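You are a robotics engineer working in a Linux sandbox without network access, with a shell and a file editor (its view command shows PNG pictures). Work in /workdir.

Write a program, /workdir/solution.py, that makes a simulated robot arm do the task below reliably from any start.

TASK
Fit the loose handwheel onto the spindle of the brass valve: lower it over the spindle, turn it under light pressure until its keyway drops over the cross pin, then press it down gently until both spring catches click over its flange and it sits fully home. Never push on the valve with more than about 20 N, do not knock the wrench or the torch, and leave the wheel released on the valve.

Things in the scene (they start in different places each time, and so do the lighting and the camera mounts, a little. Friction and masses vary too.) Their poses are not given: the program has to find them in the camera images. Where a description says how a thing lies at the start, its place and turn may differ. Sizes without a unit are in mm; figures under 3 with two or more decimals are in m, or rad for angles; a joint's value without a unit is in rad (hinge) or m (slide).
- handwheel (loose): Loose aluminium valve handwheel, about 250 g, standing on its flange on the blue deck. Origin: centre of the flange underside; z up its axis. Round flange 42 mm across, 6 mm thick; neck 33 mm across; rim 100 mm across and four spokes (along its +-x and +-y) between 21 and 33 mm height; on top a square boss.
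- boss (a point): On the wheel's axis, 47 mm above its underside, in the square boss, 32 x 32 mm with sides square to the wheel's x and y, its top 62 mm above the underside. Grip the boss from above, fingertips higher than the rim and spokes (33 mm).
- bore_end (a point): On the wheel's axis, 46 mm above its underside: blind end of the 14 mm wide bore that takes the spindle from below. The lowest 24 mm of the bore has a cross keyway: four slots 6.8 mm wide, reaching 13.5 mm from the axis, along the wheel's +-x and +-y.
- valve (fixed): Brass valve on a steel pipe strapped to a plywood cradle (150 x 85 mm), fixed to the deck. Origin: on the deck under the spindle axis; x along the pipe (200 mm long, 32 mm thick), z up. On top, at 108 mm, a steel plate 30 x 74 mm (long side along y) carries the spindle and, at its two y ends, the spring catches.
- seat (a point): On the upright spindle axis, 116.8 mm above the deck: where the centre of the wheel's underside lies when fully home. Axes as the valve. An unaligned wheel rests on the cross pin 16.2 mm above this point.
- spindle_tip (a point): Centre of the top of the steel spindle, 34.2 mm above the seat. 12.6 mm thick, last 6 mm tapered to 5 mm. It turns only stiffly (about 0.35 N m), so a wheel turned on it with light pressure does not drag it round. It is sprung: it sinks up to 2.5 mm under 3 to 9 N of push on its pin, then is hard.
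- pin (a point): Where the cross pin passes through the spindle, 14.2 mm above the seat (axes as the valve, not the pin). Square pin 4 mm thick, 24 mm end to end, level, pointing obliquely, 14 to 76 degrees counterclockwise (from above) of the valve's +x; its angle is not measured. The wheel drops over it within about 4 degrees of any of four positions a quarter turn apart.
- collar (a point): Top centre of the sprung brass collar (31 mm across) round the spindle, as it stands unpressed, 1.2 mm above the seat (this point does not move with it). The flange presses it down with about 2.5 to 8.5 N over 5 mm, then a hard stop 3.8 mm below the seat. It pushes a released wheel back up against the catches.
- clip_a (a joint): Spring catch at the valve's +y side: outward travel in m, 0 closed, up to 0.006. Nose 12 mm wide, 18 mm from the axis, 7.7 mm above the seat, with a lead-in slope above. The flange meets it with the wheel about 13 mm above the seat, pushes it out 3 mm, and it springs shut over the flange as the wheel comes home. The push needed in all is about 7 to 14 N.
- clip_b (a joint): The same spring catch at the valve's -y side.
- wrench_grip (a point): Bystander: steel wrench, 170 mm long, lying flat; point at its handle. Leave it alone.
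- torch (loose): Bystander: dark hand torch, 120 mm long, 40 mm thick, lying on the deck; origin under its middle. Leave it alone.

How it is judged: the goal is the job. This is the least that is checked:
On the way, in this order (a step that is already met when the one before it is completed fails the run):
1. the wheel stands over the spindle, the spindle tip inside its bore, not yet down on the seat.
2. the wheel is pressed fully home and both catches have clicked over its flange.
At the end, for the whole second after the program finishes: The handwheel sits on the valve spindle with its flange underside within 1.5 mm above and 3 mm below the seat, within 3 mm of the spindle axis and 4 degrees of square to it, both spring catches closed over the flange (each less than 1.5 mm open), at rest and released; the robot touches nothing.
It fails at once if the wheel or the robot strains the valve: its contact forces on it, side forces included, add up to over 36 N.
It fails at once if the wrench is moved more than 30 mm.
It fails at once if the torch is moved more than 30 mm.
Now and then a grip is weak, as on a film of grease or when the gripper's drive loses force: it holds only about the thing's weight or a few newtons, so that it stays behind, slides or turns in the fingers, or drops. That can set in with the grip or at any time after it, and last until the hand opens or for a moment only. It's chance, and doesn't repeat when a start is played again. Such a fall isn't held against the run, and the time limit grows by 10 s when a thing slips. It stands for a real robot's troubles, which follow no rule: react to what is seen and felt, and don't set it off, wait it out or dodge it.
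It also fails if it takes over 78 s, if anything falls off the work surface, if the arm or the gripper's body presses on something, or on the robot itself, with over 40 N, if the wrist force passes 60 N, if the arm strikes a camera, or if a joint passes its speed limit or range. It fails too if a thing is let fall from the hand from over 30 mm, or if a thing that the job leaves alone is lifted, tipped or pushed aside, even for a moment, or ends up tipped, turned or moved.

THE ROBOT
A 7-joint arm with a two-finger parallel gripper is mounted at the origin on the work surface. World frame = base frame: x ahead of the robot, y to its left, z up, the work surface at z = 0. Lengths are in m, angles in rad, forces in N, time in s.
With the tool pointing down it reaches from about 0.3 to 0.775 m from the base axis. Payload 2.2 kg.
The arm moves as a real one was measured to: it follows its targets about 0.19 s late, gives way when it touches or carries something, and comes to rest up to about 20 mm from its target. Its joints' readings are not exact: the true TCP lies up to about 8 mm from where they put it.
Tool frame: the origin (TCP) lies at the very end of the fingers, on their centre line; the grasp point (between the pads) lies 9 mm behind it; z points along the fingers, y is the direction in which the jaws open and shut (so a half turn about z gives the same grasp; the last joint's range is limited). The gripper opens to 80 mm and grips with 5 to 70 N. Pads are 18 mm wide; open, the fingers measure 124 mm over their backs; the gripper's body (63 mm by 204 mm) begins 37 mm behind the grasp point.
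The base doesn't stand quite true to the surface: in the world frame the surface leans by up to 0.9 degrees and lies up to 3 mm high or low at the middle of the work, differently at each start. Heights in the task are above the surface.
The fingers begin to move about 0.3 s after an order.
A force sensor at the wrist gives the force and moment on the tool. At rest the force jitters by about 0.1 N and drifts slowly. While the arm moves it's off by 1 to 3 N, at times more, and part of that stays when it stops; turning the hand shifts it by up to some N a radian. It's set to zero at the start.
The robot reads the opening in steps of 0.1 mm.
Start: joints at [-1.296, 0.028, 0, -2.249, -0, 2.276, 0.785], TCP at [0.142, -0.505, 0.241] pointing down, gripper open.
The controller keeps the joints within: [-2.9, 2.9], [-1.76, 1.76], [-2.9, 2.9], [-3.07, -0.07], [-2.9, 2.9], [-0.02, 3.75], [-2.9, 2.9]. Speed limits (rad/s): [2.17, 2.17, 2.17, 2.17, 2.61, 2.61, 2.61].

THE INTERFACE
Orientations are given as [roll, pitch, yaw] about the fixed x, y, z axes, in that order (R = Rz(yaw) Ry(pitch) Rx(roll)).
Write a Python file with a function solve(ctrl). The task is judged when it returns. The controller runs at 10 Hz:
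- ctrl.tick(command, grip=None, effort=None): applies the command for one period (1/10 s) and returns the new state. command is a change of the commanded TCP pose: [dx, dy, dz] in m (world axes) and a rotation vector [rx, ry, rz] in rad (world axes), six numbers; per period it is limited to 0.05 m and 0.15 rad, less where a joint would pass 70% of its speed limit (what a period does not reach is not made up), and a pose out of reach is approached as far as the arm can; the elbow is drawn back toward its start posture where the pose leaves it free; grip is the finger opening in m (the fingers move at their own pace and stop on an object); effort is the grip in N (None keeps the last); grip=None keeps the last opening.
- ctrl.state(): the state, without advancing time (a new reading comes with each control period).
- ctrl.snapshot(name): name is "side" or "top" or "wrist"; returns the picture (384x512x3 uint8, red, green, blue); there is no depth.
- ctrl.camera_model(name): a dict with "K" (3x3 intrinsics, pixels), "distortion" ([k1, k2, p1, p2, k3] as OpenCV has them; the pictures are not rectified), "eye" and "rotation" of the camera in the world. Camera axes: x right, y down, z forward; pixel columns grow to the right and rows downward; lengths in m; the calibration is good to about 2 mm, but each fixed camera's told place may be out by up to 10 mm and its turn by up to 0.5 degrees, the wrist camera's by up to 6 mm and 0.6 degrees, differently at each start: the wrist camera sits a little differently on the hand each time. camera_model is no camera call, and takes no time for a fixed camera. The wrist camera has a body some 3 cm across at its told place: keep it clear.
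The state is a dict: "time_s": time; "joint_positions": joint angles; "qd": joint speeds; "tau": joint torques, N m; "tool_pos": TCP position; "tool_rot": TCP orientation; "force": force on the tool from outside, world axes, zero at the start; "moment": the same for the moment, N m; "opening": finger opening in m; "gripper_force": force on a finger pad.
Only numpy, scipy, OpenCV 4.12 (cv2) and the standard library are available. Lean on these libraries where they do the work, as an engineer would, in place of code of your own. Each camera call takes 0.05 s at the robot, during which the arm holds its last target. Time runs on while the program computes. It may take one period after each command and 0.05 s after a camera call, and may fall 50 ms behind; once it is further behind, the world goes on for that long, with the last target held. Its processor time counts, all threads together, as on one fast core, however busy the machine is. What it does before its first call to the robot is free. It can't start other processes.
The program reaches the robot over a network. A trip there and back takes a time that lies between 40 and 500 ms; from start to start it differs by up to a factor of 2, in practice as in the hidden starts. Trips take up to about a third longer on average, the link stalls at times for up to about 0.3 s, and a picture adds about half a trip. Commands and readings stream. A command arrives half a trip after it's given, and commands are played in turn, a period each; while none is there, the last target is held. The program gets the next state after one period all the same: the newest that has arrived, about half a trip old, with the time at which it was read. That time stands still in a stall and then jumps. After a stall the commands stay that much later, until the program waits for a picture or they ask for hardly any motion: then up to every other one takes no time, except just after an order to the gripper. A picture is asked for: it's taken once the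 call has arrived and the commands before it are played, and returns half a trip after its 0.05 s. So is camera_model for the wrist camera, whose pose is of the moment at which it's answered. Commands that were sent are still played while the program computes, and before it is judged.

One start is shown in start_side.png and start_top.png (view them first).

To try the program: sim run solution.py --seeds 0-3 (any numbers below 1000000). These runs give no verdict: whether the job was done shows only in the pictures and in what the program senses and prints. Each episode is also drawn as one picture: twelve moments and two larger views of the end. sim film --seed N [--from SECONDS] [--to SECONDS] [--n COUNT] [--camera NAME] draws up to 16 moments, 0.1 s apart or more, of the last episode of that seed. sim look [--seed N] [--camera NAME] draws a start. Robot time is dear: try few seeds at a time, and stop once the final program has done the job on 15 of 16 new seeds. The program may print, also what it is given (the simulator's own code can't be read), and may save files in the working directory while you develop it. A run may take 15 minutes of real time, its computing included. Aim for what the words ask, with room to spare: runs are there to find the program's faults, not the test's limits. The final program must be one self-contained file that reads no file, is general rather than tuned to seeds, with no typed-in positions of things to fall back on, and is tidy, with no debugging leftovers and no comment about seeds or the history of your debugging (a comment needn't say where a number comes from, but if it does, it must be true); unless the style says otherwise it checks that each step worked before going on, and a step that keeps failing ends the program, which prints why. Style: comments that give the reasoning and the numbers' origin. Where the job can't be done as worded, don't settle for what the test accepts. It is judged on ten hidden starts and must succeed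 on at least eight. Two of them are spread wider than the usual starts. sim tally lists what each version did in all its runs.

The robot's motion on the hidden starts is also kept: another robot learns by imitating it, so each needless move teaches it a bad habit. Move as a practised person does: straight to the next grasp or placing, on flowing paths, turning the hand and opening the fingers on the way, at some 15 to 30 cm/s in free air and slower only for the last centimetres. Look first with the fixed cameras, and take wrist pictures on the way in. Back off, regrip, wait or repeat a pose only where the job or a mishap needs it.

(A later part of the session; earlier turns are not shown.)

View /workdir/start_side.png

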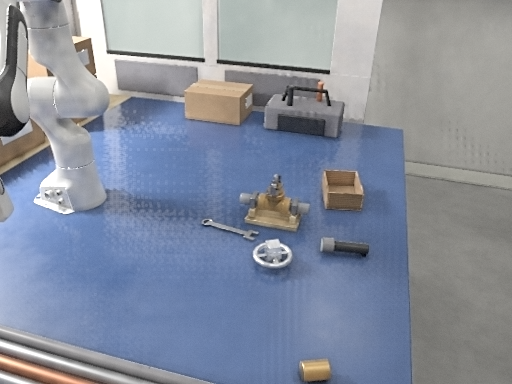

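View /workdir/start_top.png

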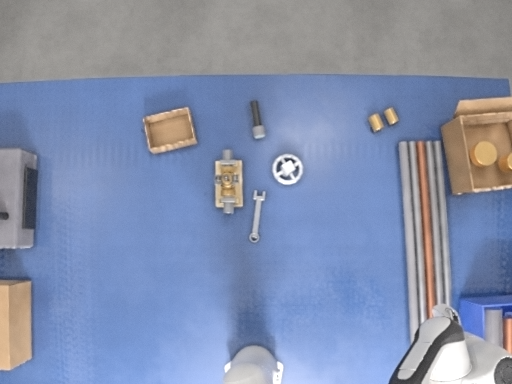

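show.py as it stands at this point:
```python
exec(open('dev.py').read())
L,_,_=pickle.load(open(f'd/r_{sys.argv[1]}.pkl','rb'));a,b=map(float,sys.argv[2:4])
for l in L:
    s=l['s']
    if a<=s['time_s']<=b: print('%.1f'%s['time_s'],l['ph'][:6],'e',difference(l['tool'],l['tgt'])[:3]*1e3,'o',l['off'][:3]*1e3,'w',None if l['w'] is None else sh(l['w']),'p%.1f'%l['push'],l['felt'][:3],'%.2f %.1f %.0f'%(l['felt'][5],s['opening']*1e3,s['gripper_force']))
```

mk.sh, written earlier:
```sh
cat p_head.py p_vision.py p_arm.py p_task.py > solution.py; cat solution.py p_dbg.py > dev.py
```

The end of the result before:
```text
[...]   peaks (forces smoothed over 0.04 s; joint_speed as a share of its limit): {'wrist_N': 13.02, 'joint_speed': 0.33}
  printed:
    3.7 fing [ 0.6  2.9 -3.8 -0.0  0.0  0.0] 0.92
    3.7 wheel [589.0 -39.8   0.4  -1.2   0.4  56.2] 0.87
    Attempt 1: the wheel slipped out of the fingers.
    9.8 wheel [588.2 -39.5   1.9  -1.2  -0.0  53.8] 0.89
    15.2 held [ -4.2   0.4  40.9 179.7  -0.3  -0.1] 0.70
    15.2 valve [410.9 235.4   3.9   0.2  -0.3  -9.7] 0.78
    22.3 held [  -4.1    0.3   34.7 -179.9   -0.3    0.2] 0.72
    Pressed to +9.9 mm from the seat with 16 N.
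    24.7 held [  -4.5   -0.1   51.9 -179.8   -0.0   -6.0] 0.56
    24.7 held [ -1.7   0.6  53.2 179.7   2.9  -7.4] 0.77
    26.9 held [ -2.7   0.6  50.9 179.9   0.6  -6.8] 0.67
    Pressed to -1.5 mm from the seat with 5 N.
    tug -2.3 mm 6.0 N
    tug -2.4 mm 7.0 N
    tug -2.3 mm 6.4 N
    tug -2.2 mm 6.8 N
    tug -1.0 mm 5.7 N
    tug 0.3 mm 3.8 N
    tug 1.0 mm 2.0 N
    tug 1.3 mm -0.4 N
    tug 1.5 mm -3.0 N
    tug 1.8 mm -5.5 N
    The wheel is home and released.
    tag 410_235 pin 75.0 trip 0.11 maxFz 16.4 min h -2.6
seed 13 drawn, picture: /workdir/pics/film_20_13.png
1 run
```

```bash
cd /workdir; python3 show.py 410_235 21.8 27
```

```text
21.9 press_ e [ 0.8 -0.6 -0.0] o [ 3.8  0.6 -0.7] w [  0.5  -0.6   3.8   0.1   0.0 -29.1] p15.9 [-1.6 -1.3 14.8] 0.07 33.9 6
22.0 press_ e [ 0.9 -0.6 -0.0] o [ 3.8  0.6 -0.7] w [  0.5  -0.6   3.8   0.1   0.0 -29.1] p16.2 [-1.5 -1.4 15.5] 0.08 33.9 6
22.1 press_ e [ 1.0 -0.6 -0.0] o [ 3.8  0.6 -0.7] w [  0.5  -0.6   3.8   0.1   0.0 -29.1] p16.3 [-1.5 -1.6 15.6] 0.07 33.9 7
22.4 releas e [ 1.0 -0.6 -0.1] o [ 3.8  0.6 -0.7] w [  0.6  -0.6   9.9   0.6   0.1 -29.5] p10.9 [-1.5 -1.6 16.1] 0.07 33.9 7
22.5 releas e [ 1.1 -0.6 -0.1] o [ 3.8  0.6 -0.7] w [  0.6  -0.6   9.9   0.6   0.1 -29.5] p5.4 [-1.6 -1.6 16.4] 0.08 33.9 7
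22.6 releas e [ 1.2 -0.6 -0.1] o [ 3.8  0.6 -0.7] w [  0.7  -0.5   9.9   0.6   0.0 -29.5] p0.0 [-1.9 -1.9 15.5] 0.08 33.9 6
22.7 releas e [ 1.3 -0.6  0.2] o [ 3.8  0.6 -0.7] w None p0.0 [-1.8 -1.8 10.3] 0.08 33.9 4
22.8 releas e [ 1.4 -0.4  0.8] o [ 3.8  0.6 -0.7] w None p0.0 [-1.0 -1.0  7.3] 0.02 37.4 2
22.9 releas e [ 1.7 -0.0  1.9] o [ 3.8  0.6 -0.7] w None p0.0 [-0.5 -0.9  5.4] 0.01 46.4 1
23.0 grip_w e [ 2.0 -0.4  1.4] o [ 3.4  0.6 -1.1] w None p0.0 [ 0.0 -0.6  7.6] 0.02 56.1 3
23.1 grip_w e [ 3.4 -0.5  0.8] o [ 2.9  0.6 -1.6] w None p0.0 [ 0.3 -0.4  6.9] 0.03 59.5 2
23.2 grip_w e [ 4.2 -0.8 -0.9] o [ 2.5  0.5 -2.0] w None p0.0 [-0.5 -0.8  6.6] 0.03 59.9 2
23.3 grip_w e [ 4.8 -1.0 -2.3] o [ 2.2  0.5 -2.2] w None p0.0 [-0.6 -1.1  5.4] 0.03 59.9 1
23.4 grip_w e [ 5.0 -0.8 -2.8] o [ 1.8  0.5 -2.4] w None p0.0 [-0.2 -0.7  3.7] 0.02 60.0 0
23.5 grip_w e [ 4.3 -0.4 -2.8] o [ 1.4  0.5 -2.4] w None p0.0 [-0.1 -0.1  3.2] 0.00 60.0 0
23.6 close_ e [ 3.5  0.3 -2.2] o [ 1.0  0.5 -2.3] w None p0.0 [-0.3 -0.1  3.1] 0.01 60.0 0
23.7 close_ e [ 2.9  0.7 -1.5] o [ 0.6  0.3 -2.1] w None p0.0 [ 0.1 -0.4  3.1] 0.01 60.0 0
23.8 close_ e [ 2.5  0.8 -0.9] o [ 0.3  0.2 -1.9] w None p0.0 [-0.2 -0.2  3.0] 0.00 60.0 0
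23.9 close_ e [ 2.2  0.8 -0.5] o [ 0.1  0.1 -1.9] w None p0.0 [-0.3 -0.2  3.1] 0.01 60.0 0
24.0 close_ e [ 1.9  0.7 -0.4] o [-0.2 -0.0 -1.9] w None p0.0 [-0.0 -0.4  3.0] 0.01 56.6 0
24.1 close_ e [ 1.7  0.6 -0.3] o [-0.4 -0.1 -1.9] w None p0.0 [-0.2 -0.3  3.0] 0.01 47.6 0
24.2 close_ e [ 1.5  0.4 -0.2] o [-0.6 -0.1 -1.9] w None p0.0 [ 0.0  0.1 -0.2] -0.00 37.6 0
24.3 close_ e [ 1.4  0.3 -0.0] o [-0.8 -0.1 -1.9] w None p0.0 [ 0.2  0.4 -0.3] -0.00 32.8 56
24.4 close_ e [ 1.3  0.3 -0.0] o [-0.8 -0.1 -1.9] w None p0.0 [ 0.2  0.1 -0.4] -0.00 32.8 56
24.9 lean e [1.3 0.3 0.0] o [-0.8 -0.1 -1.9] w [  0.3   0.5  -1.4   0.4  -3.0 -22.2] p1.2 [0.6 0.2 2.2] 0.00 32.8 56
25.0 lean e [1.3 0.3 0.0] o [-0.8 -0.1 -1.9] w [  0.3   0.4  -1.4   0.4  -3.0 -22.2] p2.4 [0.4 0.4 2.1] 0.00 32.8 56
25.1 lean e [1.3 0.3 0.1] o [-0.8 -0.1 -1.9] w [  0.3   0.5  -1.3   0.4  -3.0 -22.2] p3.6 [0.4 0.2 1.3] -0.00 32.8 56
25.2 lean e [1.3 0.3 0.1] o [-0.8 -0.1 -1.9] w [  0.3   0.5  -1.3   0.4  -3.0 -22.2] p4.8 [0.8 0.5 1.4] -0.00 32.8 56
25.3 lean e [1.2 0.2 0.0] o [-0.8 -0.1 -1.9] w [  0.2   0.3  -1.4   0.4  -3.0 -22.2] p5.0 [1.0 0.4 2.1] -0.01 32.8 56
25.4 lean e [ 1.2  0.1 -0.1] o [-0.8 -0.1 -1.9] w [  0.1   0.2  -1.5   0.4  -3.0 -22.3] p5.0 [0.8 0.6 3.0] -0.01 32.8 56
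25.5 lean e [ 1.1 -0.0 -0.1] o [-0.8 -0.1 -1.9] w [  0.0   0.1  -1.6   0.4  -3.0 -22.3] p5.4 [1.0 0.3 3.0] 0.00 32.8 56
25.6 lean e [ 1.0 -0.1 -0.1] o [-0.8 -0.1 -1.9] w [ -0.0   0.0  -1.6   0.3  -3.0 -22.3] p5.8 [1.0 0.4 3.1] -0.00 32.8 56
25.7 lean e [ 1.0 -0.1 -0.0] o [-0.8 -0.1 -1.9] w [ -0.0   0.0  -1.6   0.3  -3.0 -22.3] p6.2 [1.3 0.4 3.2] -0.01 32.8 56
25.8 lean e [ 0.9 -0.2 -0.1] o [-0.8 -0.1 -1.9] w [ -0.1  -0.2  -1.8   0.3  -3.0 -22.3] p6.6 [1.2 0.2 3.3] -0.00 32.8 56
25.9 lean e [ 0.8 -0.4 -0.2] o [-0.8 -0.1 -1.9] w [ -0.2  -0.4  -1.9   0.3  -3.0 -22.3] p7.0 [1.2 0.4 3.6] -0.00 32.8 56
26.0 lean e [ 0.7 -0.5 -0.1] o [-0.8 -0.1 -1.9] w [ -0.3  -0.5  -2.0   0.3  -3.0 -22.3] p7.4 [1.4 0.7 3.8] -0.01 32.8 56
26.1 press_ e [ 0.6 -0.5 -0.0] o [-0.8 -0.1 -1.9] w [ -0.3  -0.5  -2.1   0.3  -3.0 -22.3] p8.0 [1.7 0.8 3.7] -0.01 32.8 56
26.2 press_ e [ 0.5 -0.6 -0.0] o [-0.8 -0.1 -1.9] w [ -0.3  -0.6  -2.1   0.3  -3.0 -22.3] p8.7 [2.0 0.9 3.9] -0.01 32.8 56
26.3 press_ e [ 0.3 -0.6 -0.1] o [-0.8 -0.1 -1.9] w [ -0.4  -0.6  -2.2   0.3  -3.0 -22.3] p9.4 [2.3 1.1 4.3] -0.02 32.8 56
26.4 press_ e [-0.0 -0.6 -0.0] o [-0.8 -0.1 -1.9] w [ -0.4  -0.6  -2.2   0.3  -2.9 -22.3] p10.1 [2.4 1.3 4.3] -0.01 32.8 56
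26.5 press_ e [-0.4 -0.6 -0.1] o [-0.8 -0.1 -1.9] w [ -0.5  -0.7  -2.3   0.3  -2.9 -22.3] p10.8 [2.7 1.4 4.5] -0.01 32.8 56
26.6 press_ e [-0.8 -0.7 -0.4] o [-0.8 -0.1 -1.9] w [ -0.6  -0.8  -2.6   0.2  -2.9 -22.3] p11.4 [3.5 2.0 4.8] -0.01 32.8 56
26.9 run e [-0.6 -0.7 -2.4] o [-0.8 -0.1 -1.9] w [ -1.5  -0.4  -2.3   0.2  -0.4 -23.0] p10.5 [2.6 1.8 7.3] -0.01 32.8 56
```

```bash
cd /workdir; sh mk.sh; sed -n '/^# -* job/,$p' solution.py; awk 'length>101' solution.py; sim run solution.py --seeds 100-107
```

```text
# --------------------------------------------------------------------- job

GRIP_HEIGHT = 42 * MM   # fingertips 9 mm above the spokes, the whole pad on the boss
GRIP = pose(UP * GRIP_HEIGHT) @ POINT_DOWN  # the tool in the wheel's frame
GRIP_FORCE = 60         # leaves friction to spare over the 17 N press
OPEN = 60 * MM          # 14 mm free on each side of the boss
WEIGHT = 2.5
LOOK_HEIGHT = 0.19      # the empty fingers pass 4 cm over the spindle
LIGHT_PUSH = 5          # loads the sprung spindle a little, so the pin snaps into the keyway
FIRM_PUSH = 17          # between the 14 N the catches may need and the 20 N allowed
LEAD = 14 * DEG         # land this far short of the keyway, clear of its 4 degree window
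ATTEMPTS = 4
REACH = (0.18, 0.9, -0.5, 0.5)  # the deck ahead of the robot, with room for the templates


class Job:
    def __init__(self, ctrl):
        self.ctrl = ctrl
        self.arm = Arm(ctrl)
        self.home = self.arm.tool
        self.lens = self.mount = None  # wrist camera: its model, its pose on the tool
        self.wheel = self.valve = None
        self.held = None               # the wheel in the tool frame, while gripped
        self.pin = None                # the pin's angle on the valve, if it was seen
        self.on_spindle = False

    # ---- looking

    def look_from_top(self):
        model = self.ctrl.camera_model("top")
        picture = Picture(self.ctrl.snapshot("top"), model,
                          pose_from_rpy(model["eye"], model["rotation"]))

        def grid(cell):
            return np.arange(*REACH[:2], cell), np.arange(*REACH[2:], cell)

        # In trial pictures the wheel scored over 0.8 and the valve over 0.5;
        # other things up to 0.52 and 0.31.
        wheel, score = picture.spot_wheel(*grid(3 * MM))
        if score < 0.56:
            raise Mishap("the top camera shows no upright wheel")
        if self.valve is None:
            valve, score = picture.spot_valve(*grid(4 * MM))
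            if score < 0.3:
                raise Mishap("the top camera shows no valve")
            self.valve = valve
        self.wheel = wheel

    def survey(self):
        arm = self.arm
        self.lens = self.ctrl.camera_model("wrist")
        self.mount = inv(arm.tool) @ pose_from_rpy(self.lens["eye"], self.lens["rotation"])
        self.look_from_top()
        # The two calls take two and a half trips and 0.1 s.
        arm.trip = np.clip((self.ctrl.state()["time_s"] - arm.time - 0.1) / 2.5, 0.05, 0.6)

    def look(self):
        image = self.ctrl.snapshot("wrist")
        self.arm.read(self.ctrl.state())
        return Picture(image, self.lens, self.arm.tool @ self.mount)

    def correct_mount(self, picture):
        """Shift the camera until the fingertips appear where they are."""
        picture.camera = self.mount
        edges = finger_edges(self.arm.opening)
        fingers = picture.search(edges, [np.eye(4)], (8, 8, 9), (1, 1, 1.5))
        fingers, support = picture.fit(edges, fingers, [0.02 * DEG] * 3)
        if support > 0.4:  # otherwise the told place must do; the pads tolerate its 6 mm
            self.mount = inv(fingers) @ self.mount
        picture.camera = self.arm.tool @ self.mount

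    def see_wheel_on_deck(self, picture):
        around = np.arange(-0.19, 0.19, 3 * MM)
        wheel, _ = picture.spot_wheel(self.wheel[0, 3] + around, self.wheel[1, 3] + around)
        guesses = [wheel @ upright(yaw=a * DEG) for a in (-6, 0, 6)]
        wheel = picture.search(WHEEL, guesses, (6, 6, 12), (1.5, 1.5, 3))
        level, support = picture.fit(WHEEL, wheel, (0.5 * DEG, 0.5 * DEG, 10 * DEG))
        if support > 0.6:
            return level, support
        # A wheel that slipped may have come to stand aslant on something.
        slants = np.arange(-12, 13, 6) * DEG
        guesses = [wheel @ pose(rotvec=(a, b, 0)) for a in slants for b in slants]
        wheel = picture.search(WHEEL, guesses, (10, 10, 9), (2, 2, 3))
        return picture.fit(WHEEL, wheel, [10 * DEG] * 3)

    def see_wheel_on_spindle(self, picture):
        guesses = [self.valve @ upright(UP * (SEAT + ON_PIN / 2), a * DEG) for a in range(0, 90, 5)]
        wheel = picture.search(WHEEL, guesses, (3, 3, 10), (1.5, 1.5, 2))
        return picture.fit(WHEEL, wheel, (DEG, DEG, 10 * DEG))

    def see_held_wheel(self, picture):
        """The pads fix all but a slide along them and a swing about the jaws' axis."""
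        def attempt(swings, reach, step, spread):
            guesses = [pose(rotvec=(0, a * DEG, 0)) @ inv(GRIP) for a in swings]
            held = picture.search(HELD_WHEEL, guesses, reach, (step, 1, step))
            return picture.fit(HELD_WHEEL, held, np.array([0.3, spread, 0.5]) * DEG)

        camera, picture.camera = picture.camera, self.mount
        held, support = attempt([0], (10, 1, 12), 1, 0.3)
        # A free swing makes the fit noisier, so it has to match clearly better.
        if support < 0.65:
            swung, better = attempt(range(-20, 21, 4), (12, 1, 18), 1.5, 3)
            if better > support + 0.08:
                held, support = swung, better
        picture.camera = camera
        if support < 0.4:
            raise Mishap("the wheel is not seen in the fingers")
        self.held = held

    def see_valve(self, picture):
        guesses = [self.valve @ upright(yaw=a * DEG) for a in (-5, 0, 5)]
        valve = picture.search(VALVE, guesses, (22, 22, 6), (2, 2, 6))
        guesses = [valve @ upright(yaw=a * DEG) for a in (-4, -2, 0, 2, 4)]
        valve = picture.search(VALVE, guesses, (2, 2, 8), (1, 1, 2))
        valve, support = picture.fit(VALVE, valve, (0.5 * DEG, 0.5 * DEG, 10 * DEG))
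        if support < 0.5:
            raise Mishap("the valve is not seen clearly from the wrist")
        self.valve, self.pin = valve, picture.pin_angle(valve)

    # ---- where the held wheel is

    def on_valve(self, tool):
        """The held wheel's pose relative to the seat."""
        return pose(-UP * SEAT) @ inv(self.valve) @ tool @ self.held

    def tool_for(self, wheel_on_valve):
        return self.valve @ pose(UP * SEAT) @ wheel_on_valve @ inv(self.held)

    def height(self):
        return self.on_valve(self.arm.tool)[2, 3]

    def rests_on_pin(self):
        """The spindle sinks 2.5 mm at most; 2 mm more allows for error."""
        return self.height() > ON_PIN - 4.5 * MM

    def check_grip(self):
        if self.arm.opening < 27 * MM:  # the boss is 32 mm
            self.wheel, self.held = upright(self.arm.tool[:3, 3] * [1, 1, 0]), None
            raise Mishap("the wheel slipped out of the fingers")

    # ---- steps

    def grip_pose(self):
        """Of the four ways to grip the boss, the least turn that keeps clear of the valve."""
        # At gripping height the gripper's body and the camera are below the valve's top.
        hand = np.array([(x, y, 0) for x in (-32, 32) for y in (-102, -50, 0, 50, 102)]
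                        + [(95, -30, 0), (95, 10, 0)]) * MM

        def gap(tool):
            if self.on_spindle:
                return np.inf
            beyond = abs(apply(inv(self.valve) @ tool, hand)[:, :2]) - np.array([30, 40]) * MM
            return np.linalg.norm(np.maximum(beyond, 0), axis=1).min()

        def cost(tool):  # each mm of gap below 35 mm is worth 6 degrees of turn
            wanted = self.arm.tool if self.on_spindle else self.valve
            turn = abs(wrap(yaw_of(tool) - yaw_of(wanted)))
            return turn + max(35 - gap(tool) / MM, 0) * 6 * DEG

        tool = min((self.wheel @ upright(yaw=k * QUARTER) @ GRIP for k in range(4)), key=cost)
        if gap(tool) < 5 * MM:
            raise DeadEnd("the wheel stands too close to the valve to be gripped")
        return tool

    def swing_to(self, goal):
        """A long free move, bowed outward where a straight one would come near the base."""
        middle = (self.arm.target[:3, 3] + goal[:3, 3]) / 2
        middle[:2] *= max(1, 0.48 / np.linalg.norm(middle[:2]))
        self.arm.glide(goal, 0.25, [middle])

    def reach_for_wheel(self):
        """Go above the wheel and measure it there; returns the top camera's error."""
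        arm, rough = self.arm, self.wheel
        self.swing_to(pose(UP * (LOOK_HEIGHT - GRIP_HEIGHT)) @ self.grip_pose())
        arm.settle()
        picture = self.look()
        self.correct_mount(picture)
        wheel, support = self.see_wheel_on_deck(picture)
        if support < 0.5:
            raise Mishap("the wheel is not seen clearly from the wrist")
        self.wheel = wheel
        return wheel[:3, 3] - rough[:3, 3]

    def find_wheel_again(self):
        """After a slip: look where it was lost or, failing that, clear the top camera's view."""
        arm = self.arm
        arm.load = 0.0
        arm.relax(grip=OPEN)
        arm.wait(lambda: arm.opening > 40 * MM, 1.5)
        x, y = self.wheel[:2, 3]
        at_valve = np.linalg.norm([x, y] - self.valve[:2, 3]) < 30 * MM
        z = max(arm.target[2, 3], LOOK_HEIGHT + (0.09 if at_valve else 0))
        above = upright((x, y, z), yaw_of(arm.target)) @ POINT_DOWN
        arm.glide(above, 0.18, [np.r_[arm.target[:2, 3], z]])
        arm.settle()
        picture = self.look()
        for on_spindle in (True, False) if at_valve else (False,):
            see = self.see_wheel_on_spindle if on_spindle else self.see_wheel_on_deck
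            wheel, support = see(picture)
            self.on_spindle = on_spindle
            if support > 0.5:
                self.wheel = wheel
                return
        self.swing_to(self.home)
        self.look_from_top()
        self.reach_for_wheel()

    def grip_wheel(self):
        arm, goal = self.arm, self.grip_pose()
        halfway = np.r_[goal[:2, 3], (arm.target[2, 3] + goal[2, 3]) / 2]  # end straight down
        arm.glide(goal, 0.13, [halfway], grip=OPEN)
        # Closing takes over 0.5 s, in which the hand covers the last of the way.
        if not arm.wait(lambda: np.linalg.norm(difference(arm.tool, goal)[:3]) < 10 * MM, 2):
            raise Mishap("the fingers did not get down beside the boss")
        if not self.close_fingers():  # a feeble grip would drop the wheel on the way
            self.release()
            if not self.close_fingers():
                raise Mishap("the fingers do not grip firmly")
        if abs(arm.opening - 42 * MM) < 2 * MM:
            self.release()
            raise DeadEnd("the fingers met the flange, so the wheel lies upside down")
        if abs(arm.opening - 32 * MM) > 3 * MM:
            raise Mishap("the fingers did not close squarely on the boss")
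        self.held, arm.load = inv(GRIP), WEIGHT

    def close_fingers(self):
        """Close, and return whether the pads press firmly."""
        arm = self.arm

        def firm():
            return arm.state["gripper_force"] > 0.7 * GRIP_FORCE

        arm.tick(grip=0.0, effort=GRIP_FORCE)
        arm.wait(lambda: arm.opening < 52 * MM, 2)
        arm.tare()  # the hand has come to rest and touches nothing yet
        arm.wait(lambda: arm.opening < 35 * MM or firm(), 1)
        arm.tick(learn=False)
        return arm.wait(firm, 0.6, learn=False)

    def carry_to_valve(self):
        """Stop with the camera over the spindle, the last place where the wheel does not hide it."""
        arm = self.arm
        short = np.clip(self.on_valve(arm.tool)[1, 3], -20 * MM, -2 * MM)
        goal = self.tool_for(pose((-62 * MM, short, TIP + 32 * MM)))
        # Rise first, the more steeply the nearer the valve stands.
        top = np.r_[arm.target[:2, 3], goal[2, 3] + 10 * MM]
        near = np.linalg.norm(top[:2] - self.valve[:2, 3]) < 0.22
        arm.glide(goal, 0.2, [top] * (2 if near else 1), self.check_grip)
        arm.settle()
        picture = self.look()
        self.check_grip()
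        self.see_held_wheel(picture)
        self.see_valve(picture)

    def lower_onto_pin(self):
        arm = self.arm
        # With the pin unseen, start clear of the lowest angle it can have.
        angle = 4 * DEG if self.pin is None else wrap(self.pin - LEAD, QUARTER)
        hover = self.tool_for(upright(UP * (TIP + 5 * MM), angle))
        arm.glide(hover, 0.07, [hover[:3, 3] + UP * 22 * MM], self.check_grip)
        for _ in range(arm.delay):
            arm.tick()
        # The 5 mm tip finds the 14 mm bore from 4.5 mm off; most of that is left to vision.
        arm.wait(lambda: np.linalg.norm(self.on_valve(arm.tool)[:2, 3]) < 1.8 * MM, 2.5)
        arm.tare()

        def watch():
            self.check_grip()
            if arm.felt[2] > 12:
                raise Mishap("the wheel met the spindle beside its bore")

        arm.glide(self.tool_for(upright(UP * ON_PIN, angle)), 0.025, watch=watch)
        self.lean(LIGHT_PUSH)
        if self.height() > ON_PIN + 5 * MM:
            raise Mishap("the wheel did not slide down the spindle")
        self.on_spindle = True

    def lean(self, force):
        """Bear down until the wheel rests under about this force."""
        arm, heights, ask = self.arm, [], force
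        for _ in range(40):
            arm.bear_down(ask, 12)
            self.check_grip()
            heights += [self.height()] * arm.fresh
            if len(heights) > arm.delay + 2 and np.ptp(heights[-3:]) < 0.3 * MM:
                if arm.felt[2] > force - 1.5:
                    return
                ask = min(ask + 0.4, force + 6)

    def turn_until_drop(self, angle, speed):
        """Turn about the wheel's axis by up to `angle`; returns whether the wheel dropped.

        Dragging the spindle round would put 29 N of side force on its pin (0.35 N m at
        12 mm), so the turn ends at the first sign that the keyway has caught.
        """
        arm = self.arm
        rest, push, twist = self.height(), arm.push, arm.felt[5]
        count = int(abs(angle) / (speed * PERIOD)) + 1
        for step in [angle / count] * count + [0] * arm.delay:
            arm.target = arm.target @ self.held @ upright(yaw=step) @ inv(self.held)
            arm.bear_down(push, 4)
            self.check_grip()
            caught = abs(arm.felt[5] - twist) > 0.15
            if caught:  # take back the part of the turn that the hand has not made
                ahead = wrap(yaw_of(arm.target) - yaw_of(arm.tool)) + np.sign(angle) * 3 * DEG
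                arm.target = arm.target @ self.held @ upright(yaw=-ahead) @ inv(self.held)
            if caught or self.height() < rest - 1.5 * MM:
                return True
        return False

    def find_keyway(self):
        """Turn to the pin as it was seen; if it was not seen, or is not there, go by feel."""
        arm = self.arm
        if self.pin is not None:
            missing = wrap(self.pin - yaw_of(self.on_valve(arm.tool)), QUARTER)
            if abs(missing) > 3 * DEG:
                # The end of this turn is known, so it can be brisk and still not overshoot.
                self.turn_until_drop(missing, 15 * DEG)
                return
        # The hand turns on for one delay after the drop; that must fit the 4 degree window.
        speed = 3 * DEG / (arm.delay * PERIOD)
        for angle in (92,) if self.pin is None else (15, -92):
            if self.turn_until_drop(angle * DEG, speed):
                self.pin = yaw_of(self.on_valve(arm.target))
                return
        raise Mishap("the keyway did not drop over the pin")

    def press_home(self):
        """Press until the wheel is past the seat or stands still under the full push."""
        arm, heights, ask = self.arm, [], FIRM_PUSH - 2
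        for _ in range(70):
            arm.bear_down(ask, 7)
            self.check_grip()
            heights += [self.height()] * arm.fresh
            if self.height() < -1.5 * MM and arm.felt[2] > 4.5:  # well into the sprung collar
                break
            # Joint friction blurs the push asked for, so the felt force sets its limit.
            if arm.felt[2] > FIRM_PUSH:
                ask = arm.push - 0.3
            elif arm.push >= ask and arm.fresh:
                ask = min(ask + 0.1 * (FIRM_PUSH - arm.felt[2]), FIRM_PUSH + 6)
            still = len(heights) > 6 and np.ptp(heights[-6:]) < 0.2 * MM
            if still and arm.felt[2] > FIRM_PUSH - 1.5:
                break
        # Fingers that slid down the boss would feign depth, so look where the wheel is.
        self.see_held_wheel(self.look())
        return self.height()

    def release(self):
        arm = self.arm
        arm.relax(grip=OPEN)
        arm.load, self.held = 0.0, None
        if not arm.wait(lambda: arm.opening > 38 * MM, 2.5, learn=False):
            raise Mishap("the fingers did not open")

    def seat_wheel(self):
        for retry in range(3):
            if retry:  # the fingers may have slid, and only a new grip cures that
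                self.wheel = self.arm.tool @ self.held
                self.release()
                self.regrip()
            if self.rests_on_pin():
                self.find_keyway()
            height = self.press_home()
            print(f"Pressed to {height / MM:+.1f} mm from the seat with {self.arm.felt[2]:.0f} N.")
            # The 6 mm flange is under the noses at 7.7 mm once it is within 1.7 mm of the
            # seat; the rest of that is kept for errors of measurement.
            if height < 0.3 * MM:
                return
        raise Mishap("the wheel does not go home")

    def regrip(self):
        """Take hold of a wheel that is on the spindle."""
        self.grip_wheel()
        self.arm.zero[2] -= WEIGHT  # its weight already rests on the valve
        self.see_held_wheel(self.look())
        self.lean(LIGHT_PUSH)

    def run(self):
        self.survey()
        for attempt in range(ATTEMPTS):
            try:
                if attempt == 0:
                    # The top camera's error at the wheel is much the same at the valve.
                    self.valve = pose(self.reach_for_wheel()) @ self.valve
                elif self.held is None:
                    self.find_wheel_again()
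                else:
                    self.arm.relax()
                if self.held is None:
                    grip = self.regrip if self.on_spindle else self.grip_wheel
                    grip()
                if not self.on_spindle:
                    self.carry_to_valve()
                    self.lower_onto_pin()
                self.seat_wheel()
                self.release()
                self.arm.glide(pose(UP * 0.08) @ self.arm.target, 0.13)
                self.arm.settle()
                return
            except Mishap as mishap:
                print(f"Attempt {attempt + 1}: {mishap}.")
        raise Mishap(f"no success in {ATTEMPTS} attempts")


def solve(ctrl):
    job = Job(ctrl)
    try:
        job.run()
        print("The wheel is home and released.")
    except (Mishap, DeadEnd) as reason:
        job.arm.relax()
        print(f"Stopped: {reason}.")
seed 100: ran (19.93 s, 0.18 s of it while the program computed)
  peaks (forces smoothed over 0.04 s; joint_speed as a share of its limit): {'wrist_N': 6.61, 'joint_speed': 0.26}
  printed:
    Pressed to -3.5 mm from the seat with 7 N.
    The wheel is home and released.
seed 101: ran (19.24 s, 0.21 s of it while the program computed)
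  peaks (forces smoothed over 0.04 s; joint_speed as a share of its limit): {'wrist_N': 7.67, 'joint_speed': 0.31}
  printed:
    Pressed to -3.1 mm from the seat with 7 N.
    The wheel is home and released.
seed 102: ran (18.87 s, 0.19 s of it while the program computed)
  peaks (forces smoothed over 0.04 s; joint_speed as a share of its limit): {'wrist_N': 7.74, 'joint_speed': 0.34}
  printed:
    Pressed to -2.2 mm from the seat with 8 N.
    The wheel is home and released.
seed 103: ran (20.67 s, 0.19 s of it while the program computed)
  peaks (forces smoothed over 0.04 s; joint_speed as a share of its limit): {'wrist_N': 7.29, 'joint_speed': 0.34}
  printed:
    Pressed to -2.4 mm from the seat with 8 N.
    The wheel is home and released.
seed 104: ran (18.72 s, 0.14 s of it while the program computed)
  peaks (forces smoothed over 0.04 s; joint_speed as a share of its limit): {'wrist_N': 3.71, 'joint_speed': 0.35}
  printed:
    Pressed to -1.6 mm from the seat with 5 N.
    The wheel is home and released.
seed 105: ran (19.44 s, 0.14 s of it while the program computed)
  peaks (forces smoothed over 0.04 s; joint_speed as a share of its limit): {'wrist_N': 7.0, 'joint_speed': 0.41}
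  printed:
    Pressed to -1.9 mm from the seat with 8 N.
    The wheel is home and released.
seed 106: ran (18.78 s, 0.15 s of it while the program computed)
  peaks (forces smoothed over 0.04 s; joint_speed as a share of its limit): {'wrist_N': 7.82, 'joint_speed': 0.34}
  printed:
    Pressed to -2.7 mm from the seat with 7 N.
    The wheel is home and released.
seed 107: ran (19.54 s, 0.22 s of it while the program computed)
  peaks (forces smoothed over 0.04 s; joint_speed as a share of its limit): {'wrist_N': 6.98, 'joint_speed': 0.4}
  printed:
    Pressed to -2.5 mm from the seat with 7 N.
    The wheel is home and released.
seed 100 drawn, picture: /workdir/pics/film_28_100.png
seed 101 drawn, picture: /workdir/pics/film_28_101.png
seed 102 drawn, picture: /workdir/pics/film_28_102.png
seed 103 drawn, picture: /workdir/pics/film_28_103.png
seed 104 drawn, picture: /workdir/pics/film_28_104.png
seed 105 drawn, picture: /workdir/pics/film_28_105.png
seed 106 drawn, picture: /workdir/pics/film_28_106.png
seed 107 drawn, picture: /workdir/pics/film_28_107.png
8 run
```

```bash
cd /workdir; sim run solution.py --seeds 108-115 | grep -v drawn; sim tally | tail -4; python3 -c "
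import cv2,glob,numpy as np
im=[]
for s in range(100,116):
    a=cv2.imread(glob.glob(f'pics/film_*_{s}.png')[0])[675:];im.append(cv2.putText(cv2.resize(a,(660,248),interpolation=cv2.INTER_AREA),str(s),(5,240),0,.7,(0,255,255),2))
im+=[im[0]*0]*2
cv2.imwrite('d/m.png',np.vstack([np.hstack(im[i:i+3]) for i in range(0,18,3)]))"
```

View /workdir/d/m.png

```text
seed 108: ran (20.52 s, 0.18 s of it while the program computed)
  peaks (forces smoothed over 0.04 s; joint_speed as a share of its limit): {'wrist_N': 5.95, 'joint_speed': 0.37}
  printed:
    Pressed to -3.3 mm from the seat with 6 N.
    The wheel is home and released.
seed 109: ran (18.49 s, 0.28 s of it while the program computed)
  peaks (forces smoothed over 0.04 s; joint_speed as a share of its limit): {'wrist_N': 6.46, 'joint_speed': 0.31}
  printed:
    Pressed to -2.9 mm from the seat with 7 N.
    The wheel is home and released.
seed 110: ran (19.12 s, 0.33 s of it while the program computed)
  peaks (forces smoothed over 0.04 s; joint_speed as a share of its limit): {'wrist_N': 6.12, 'joint_speed': 0.35}
  printed:
    Pressed to -3.9 mm from the seat with 7 N.
    The wheel is home and released.
seed 111: ran (18.84 s, 0.28 s of it while the program computed)
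  peaks (forces smoothed over 0.04 s; joint_speed as a share of its limit): {'wrist_N': 4.05, 'joint_speed': 0.33}
  printed:
    Pressed to -2.6 mm from the seat with 5 N.
    The wheel is home and released.
seed 112: ran (18.1 s, 0.12 s of it while the program computed)
  peaks (forces smoothed over 0.04 s; joint_speed as a share of its limit): {'wrist_N': 3.18, 'joint_speed': 0.44}
  printed:
    Pressed to -2.2 mm from the seat with 5 N.
    The wheel is home and released.
seed 113: ran (21.18 s, 0.27 s of it while the program computed)
  peaks (forces smoothed over 0.04 s; joint_speed as a share of its limit): {'wrist_N': 6.43, 'joint_speed': 0.37}
  printed:
    Pressed to -2.3 mm from the seat with 7 N.
    The wheel is home and released.
seed 114: ran (19.39 s, 0.08 s of it while the program computed)
  peaks (forces smoothed over 0.04 s; joint_speed as a share of its limit): {'wrist_N': 6.13, 'joint_speed': 0.26}
  printed:
    Pressed to -2.8 mm from the seat with 7 N.
    The wheel is home and released.
seed 115: ran (18.5 s, 0.18 s of it while the program computed)
  peaks (forces smoothed over 0.04 s; joint_speed as a share of its limit): {'wrist_N': 4.4, 'joint_speed': 0.32}
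  printed:
    Pressed to -3.2 mm from the seat with 6 N.
    The wheel is home and released.
8 run
version 10, f_lost.py: 1 runs, on seeds 12; peak wrist force 5 N, highest fall 0 mm, largest shift of a thing to be left alone 0 mm
version 11, f_stay.py: 1 runs, on seeds 13; peak wrist force 13 N, highest fall 2 mm, largest shift of a thing to be left alone 0 mm
version 12, f2.py: 1 runs, on seeds 13; peak wrist force 13 N, highest fall 1 mm, largest shift of a thing to be left alone 0 mm
version 13, solution.py as it stands: 16 runs, on seeds 100-115; peak wrist force 8 N, highest fall 0 mm, largest shift of a thing to be left alone 0 mm
```

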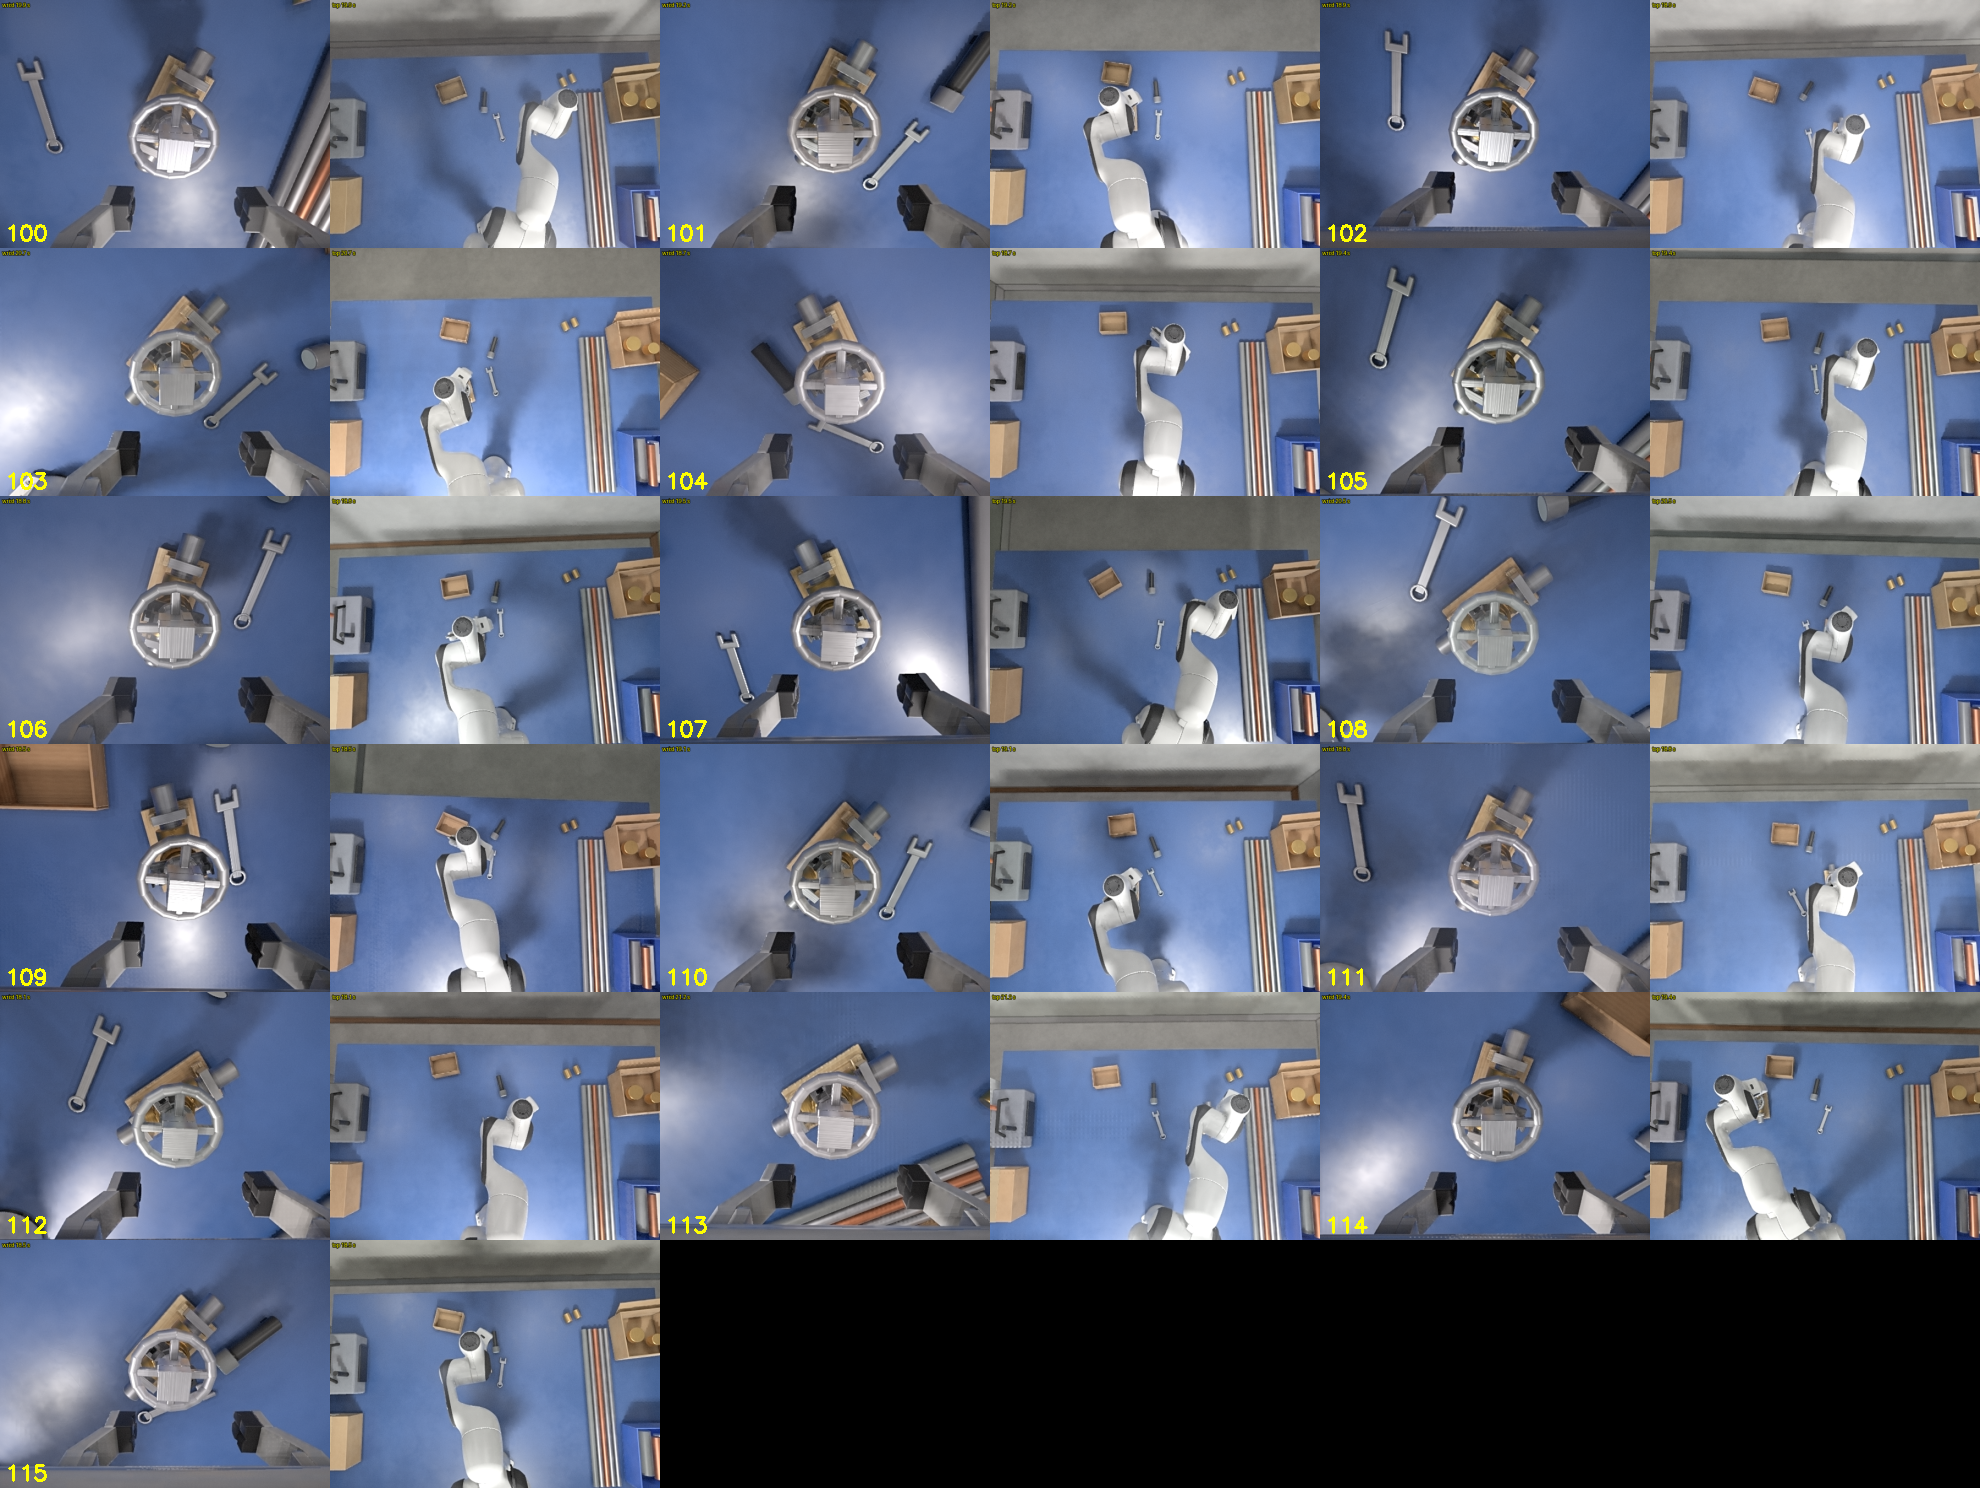

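```bash
cd /workdir; mkdir -p dev; for f in *.py mk.sh d; do [ $f = solution.py ] || mv $f dev/; done; rm -rf __pycache__; sim tally; grep -niE "seed|pickle|open\(|debug" solution.py; ls
```

```text
versions 1-1: 2 runs
version 2, ex.py: 2 runs, on seeds 0-1; peak wrist force 19 N, highest fall 0 mm, largest shift of a thing to be left alone 0 mm
version 3, dev.py: 2 runs, on seeds 0-1; peak wrist force 5 N, highest fall 0 mm, largest shift of a thing to be left alone 0 mm
version 4, dev.py: 6 runs, on seeds 2-7; peak wrist force 6 N, highest fall 0 mm, largest shift of a thing to be left alone 0 mm
version 5, f_drop.py: 1 runs, on seeds 8; peak wrist force 3 N, highest fall 88 mm, largest shift of a thing to be left alone 17 mm
version 6, f_weak.py: 1 runs, on seeds 9; peak wrist force 4 N, highest fall 0 mm, largest shift of a thing to be left alone 0 mm
version 7, f_off.py: 1 runs, on seeds 10; peak wrist force 14 N, highest fall 0 mm, largest shift of a thing to be left alone 0 mm
version 8, f_blind.py: 1 runs, on seeds 11; peak wrist force 4 N, highest fall 0 mm, largest shift of a thing to be left alone 0 mm
version 9, f_stay.py: 1 runs, on seeds 10; peak wrist force 4 N, highest fall 1 mm, largest shift of a thing to be left alone 0 mm
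version 10, f_lost.py: 1 runs, on seeds 12; peak wrist force 5 N, highest fall 0 mm, largest shift of a thing to be left alone 0 mm
version 11, f_stay.py: 1 runs, on seeds 13; peak wrist force 13 N, highest fall 2 mm, largest shift of a thing to be left alone 0 mm
version 12, f2.py: 1 runs, on seeds 13; peak wrist force 13 N, highest fall 1 mm, largest shift of a thing to be left alone 0 mm
version 13, solution.py as it stands: 16 runs, on seeds 100-115; peak wrist force 8 N, highest fall 0 mm, largest shift of a thing to be left alone 0 mm
dev
pics
solution.py
start_side.png
start_top.png
```

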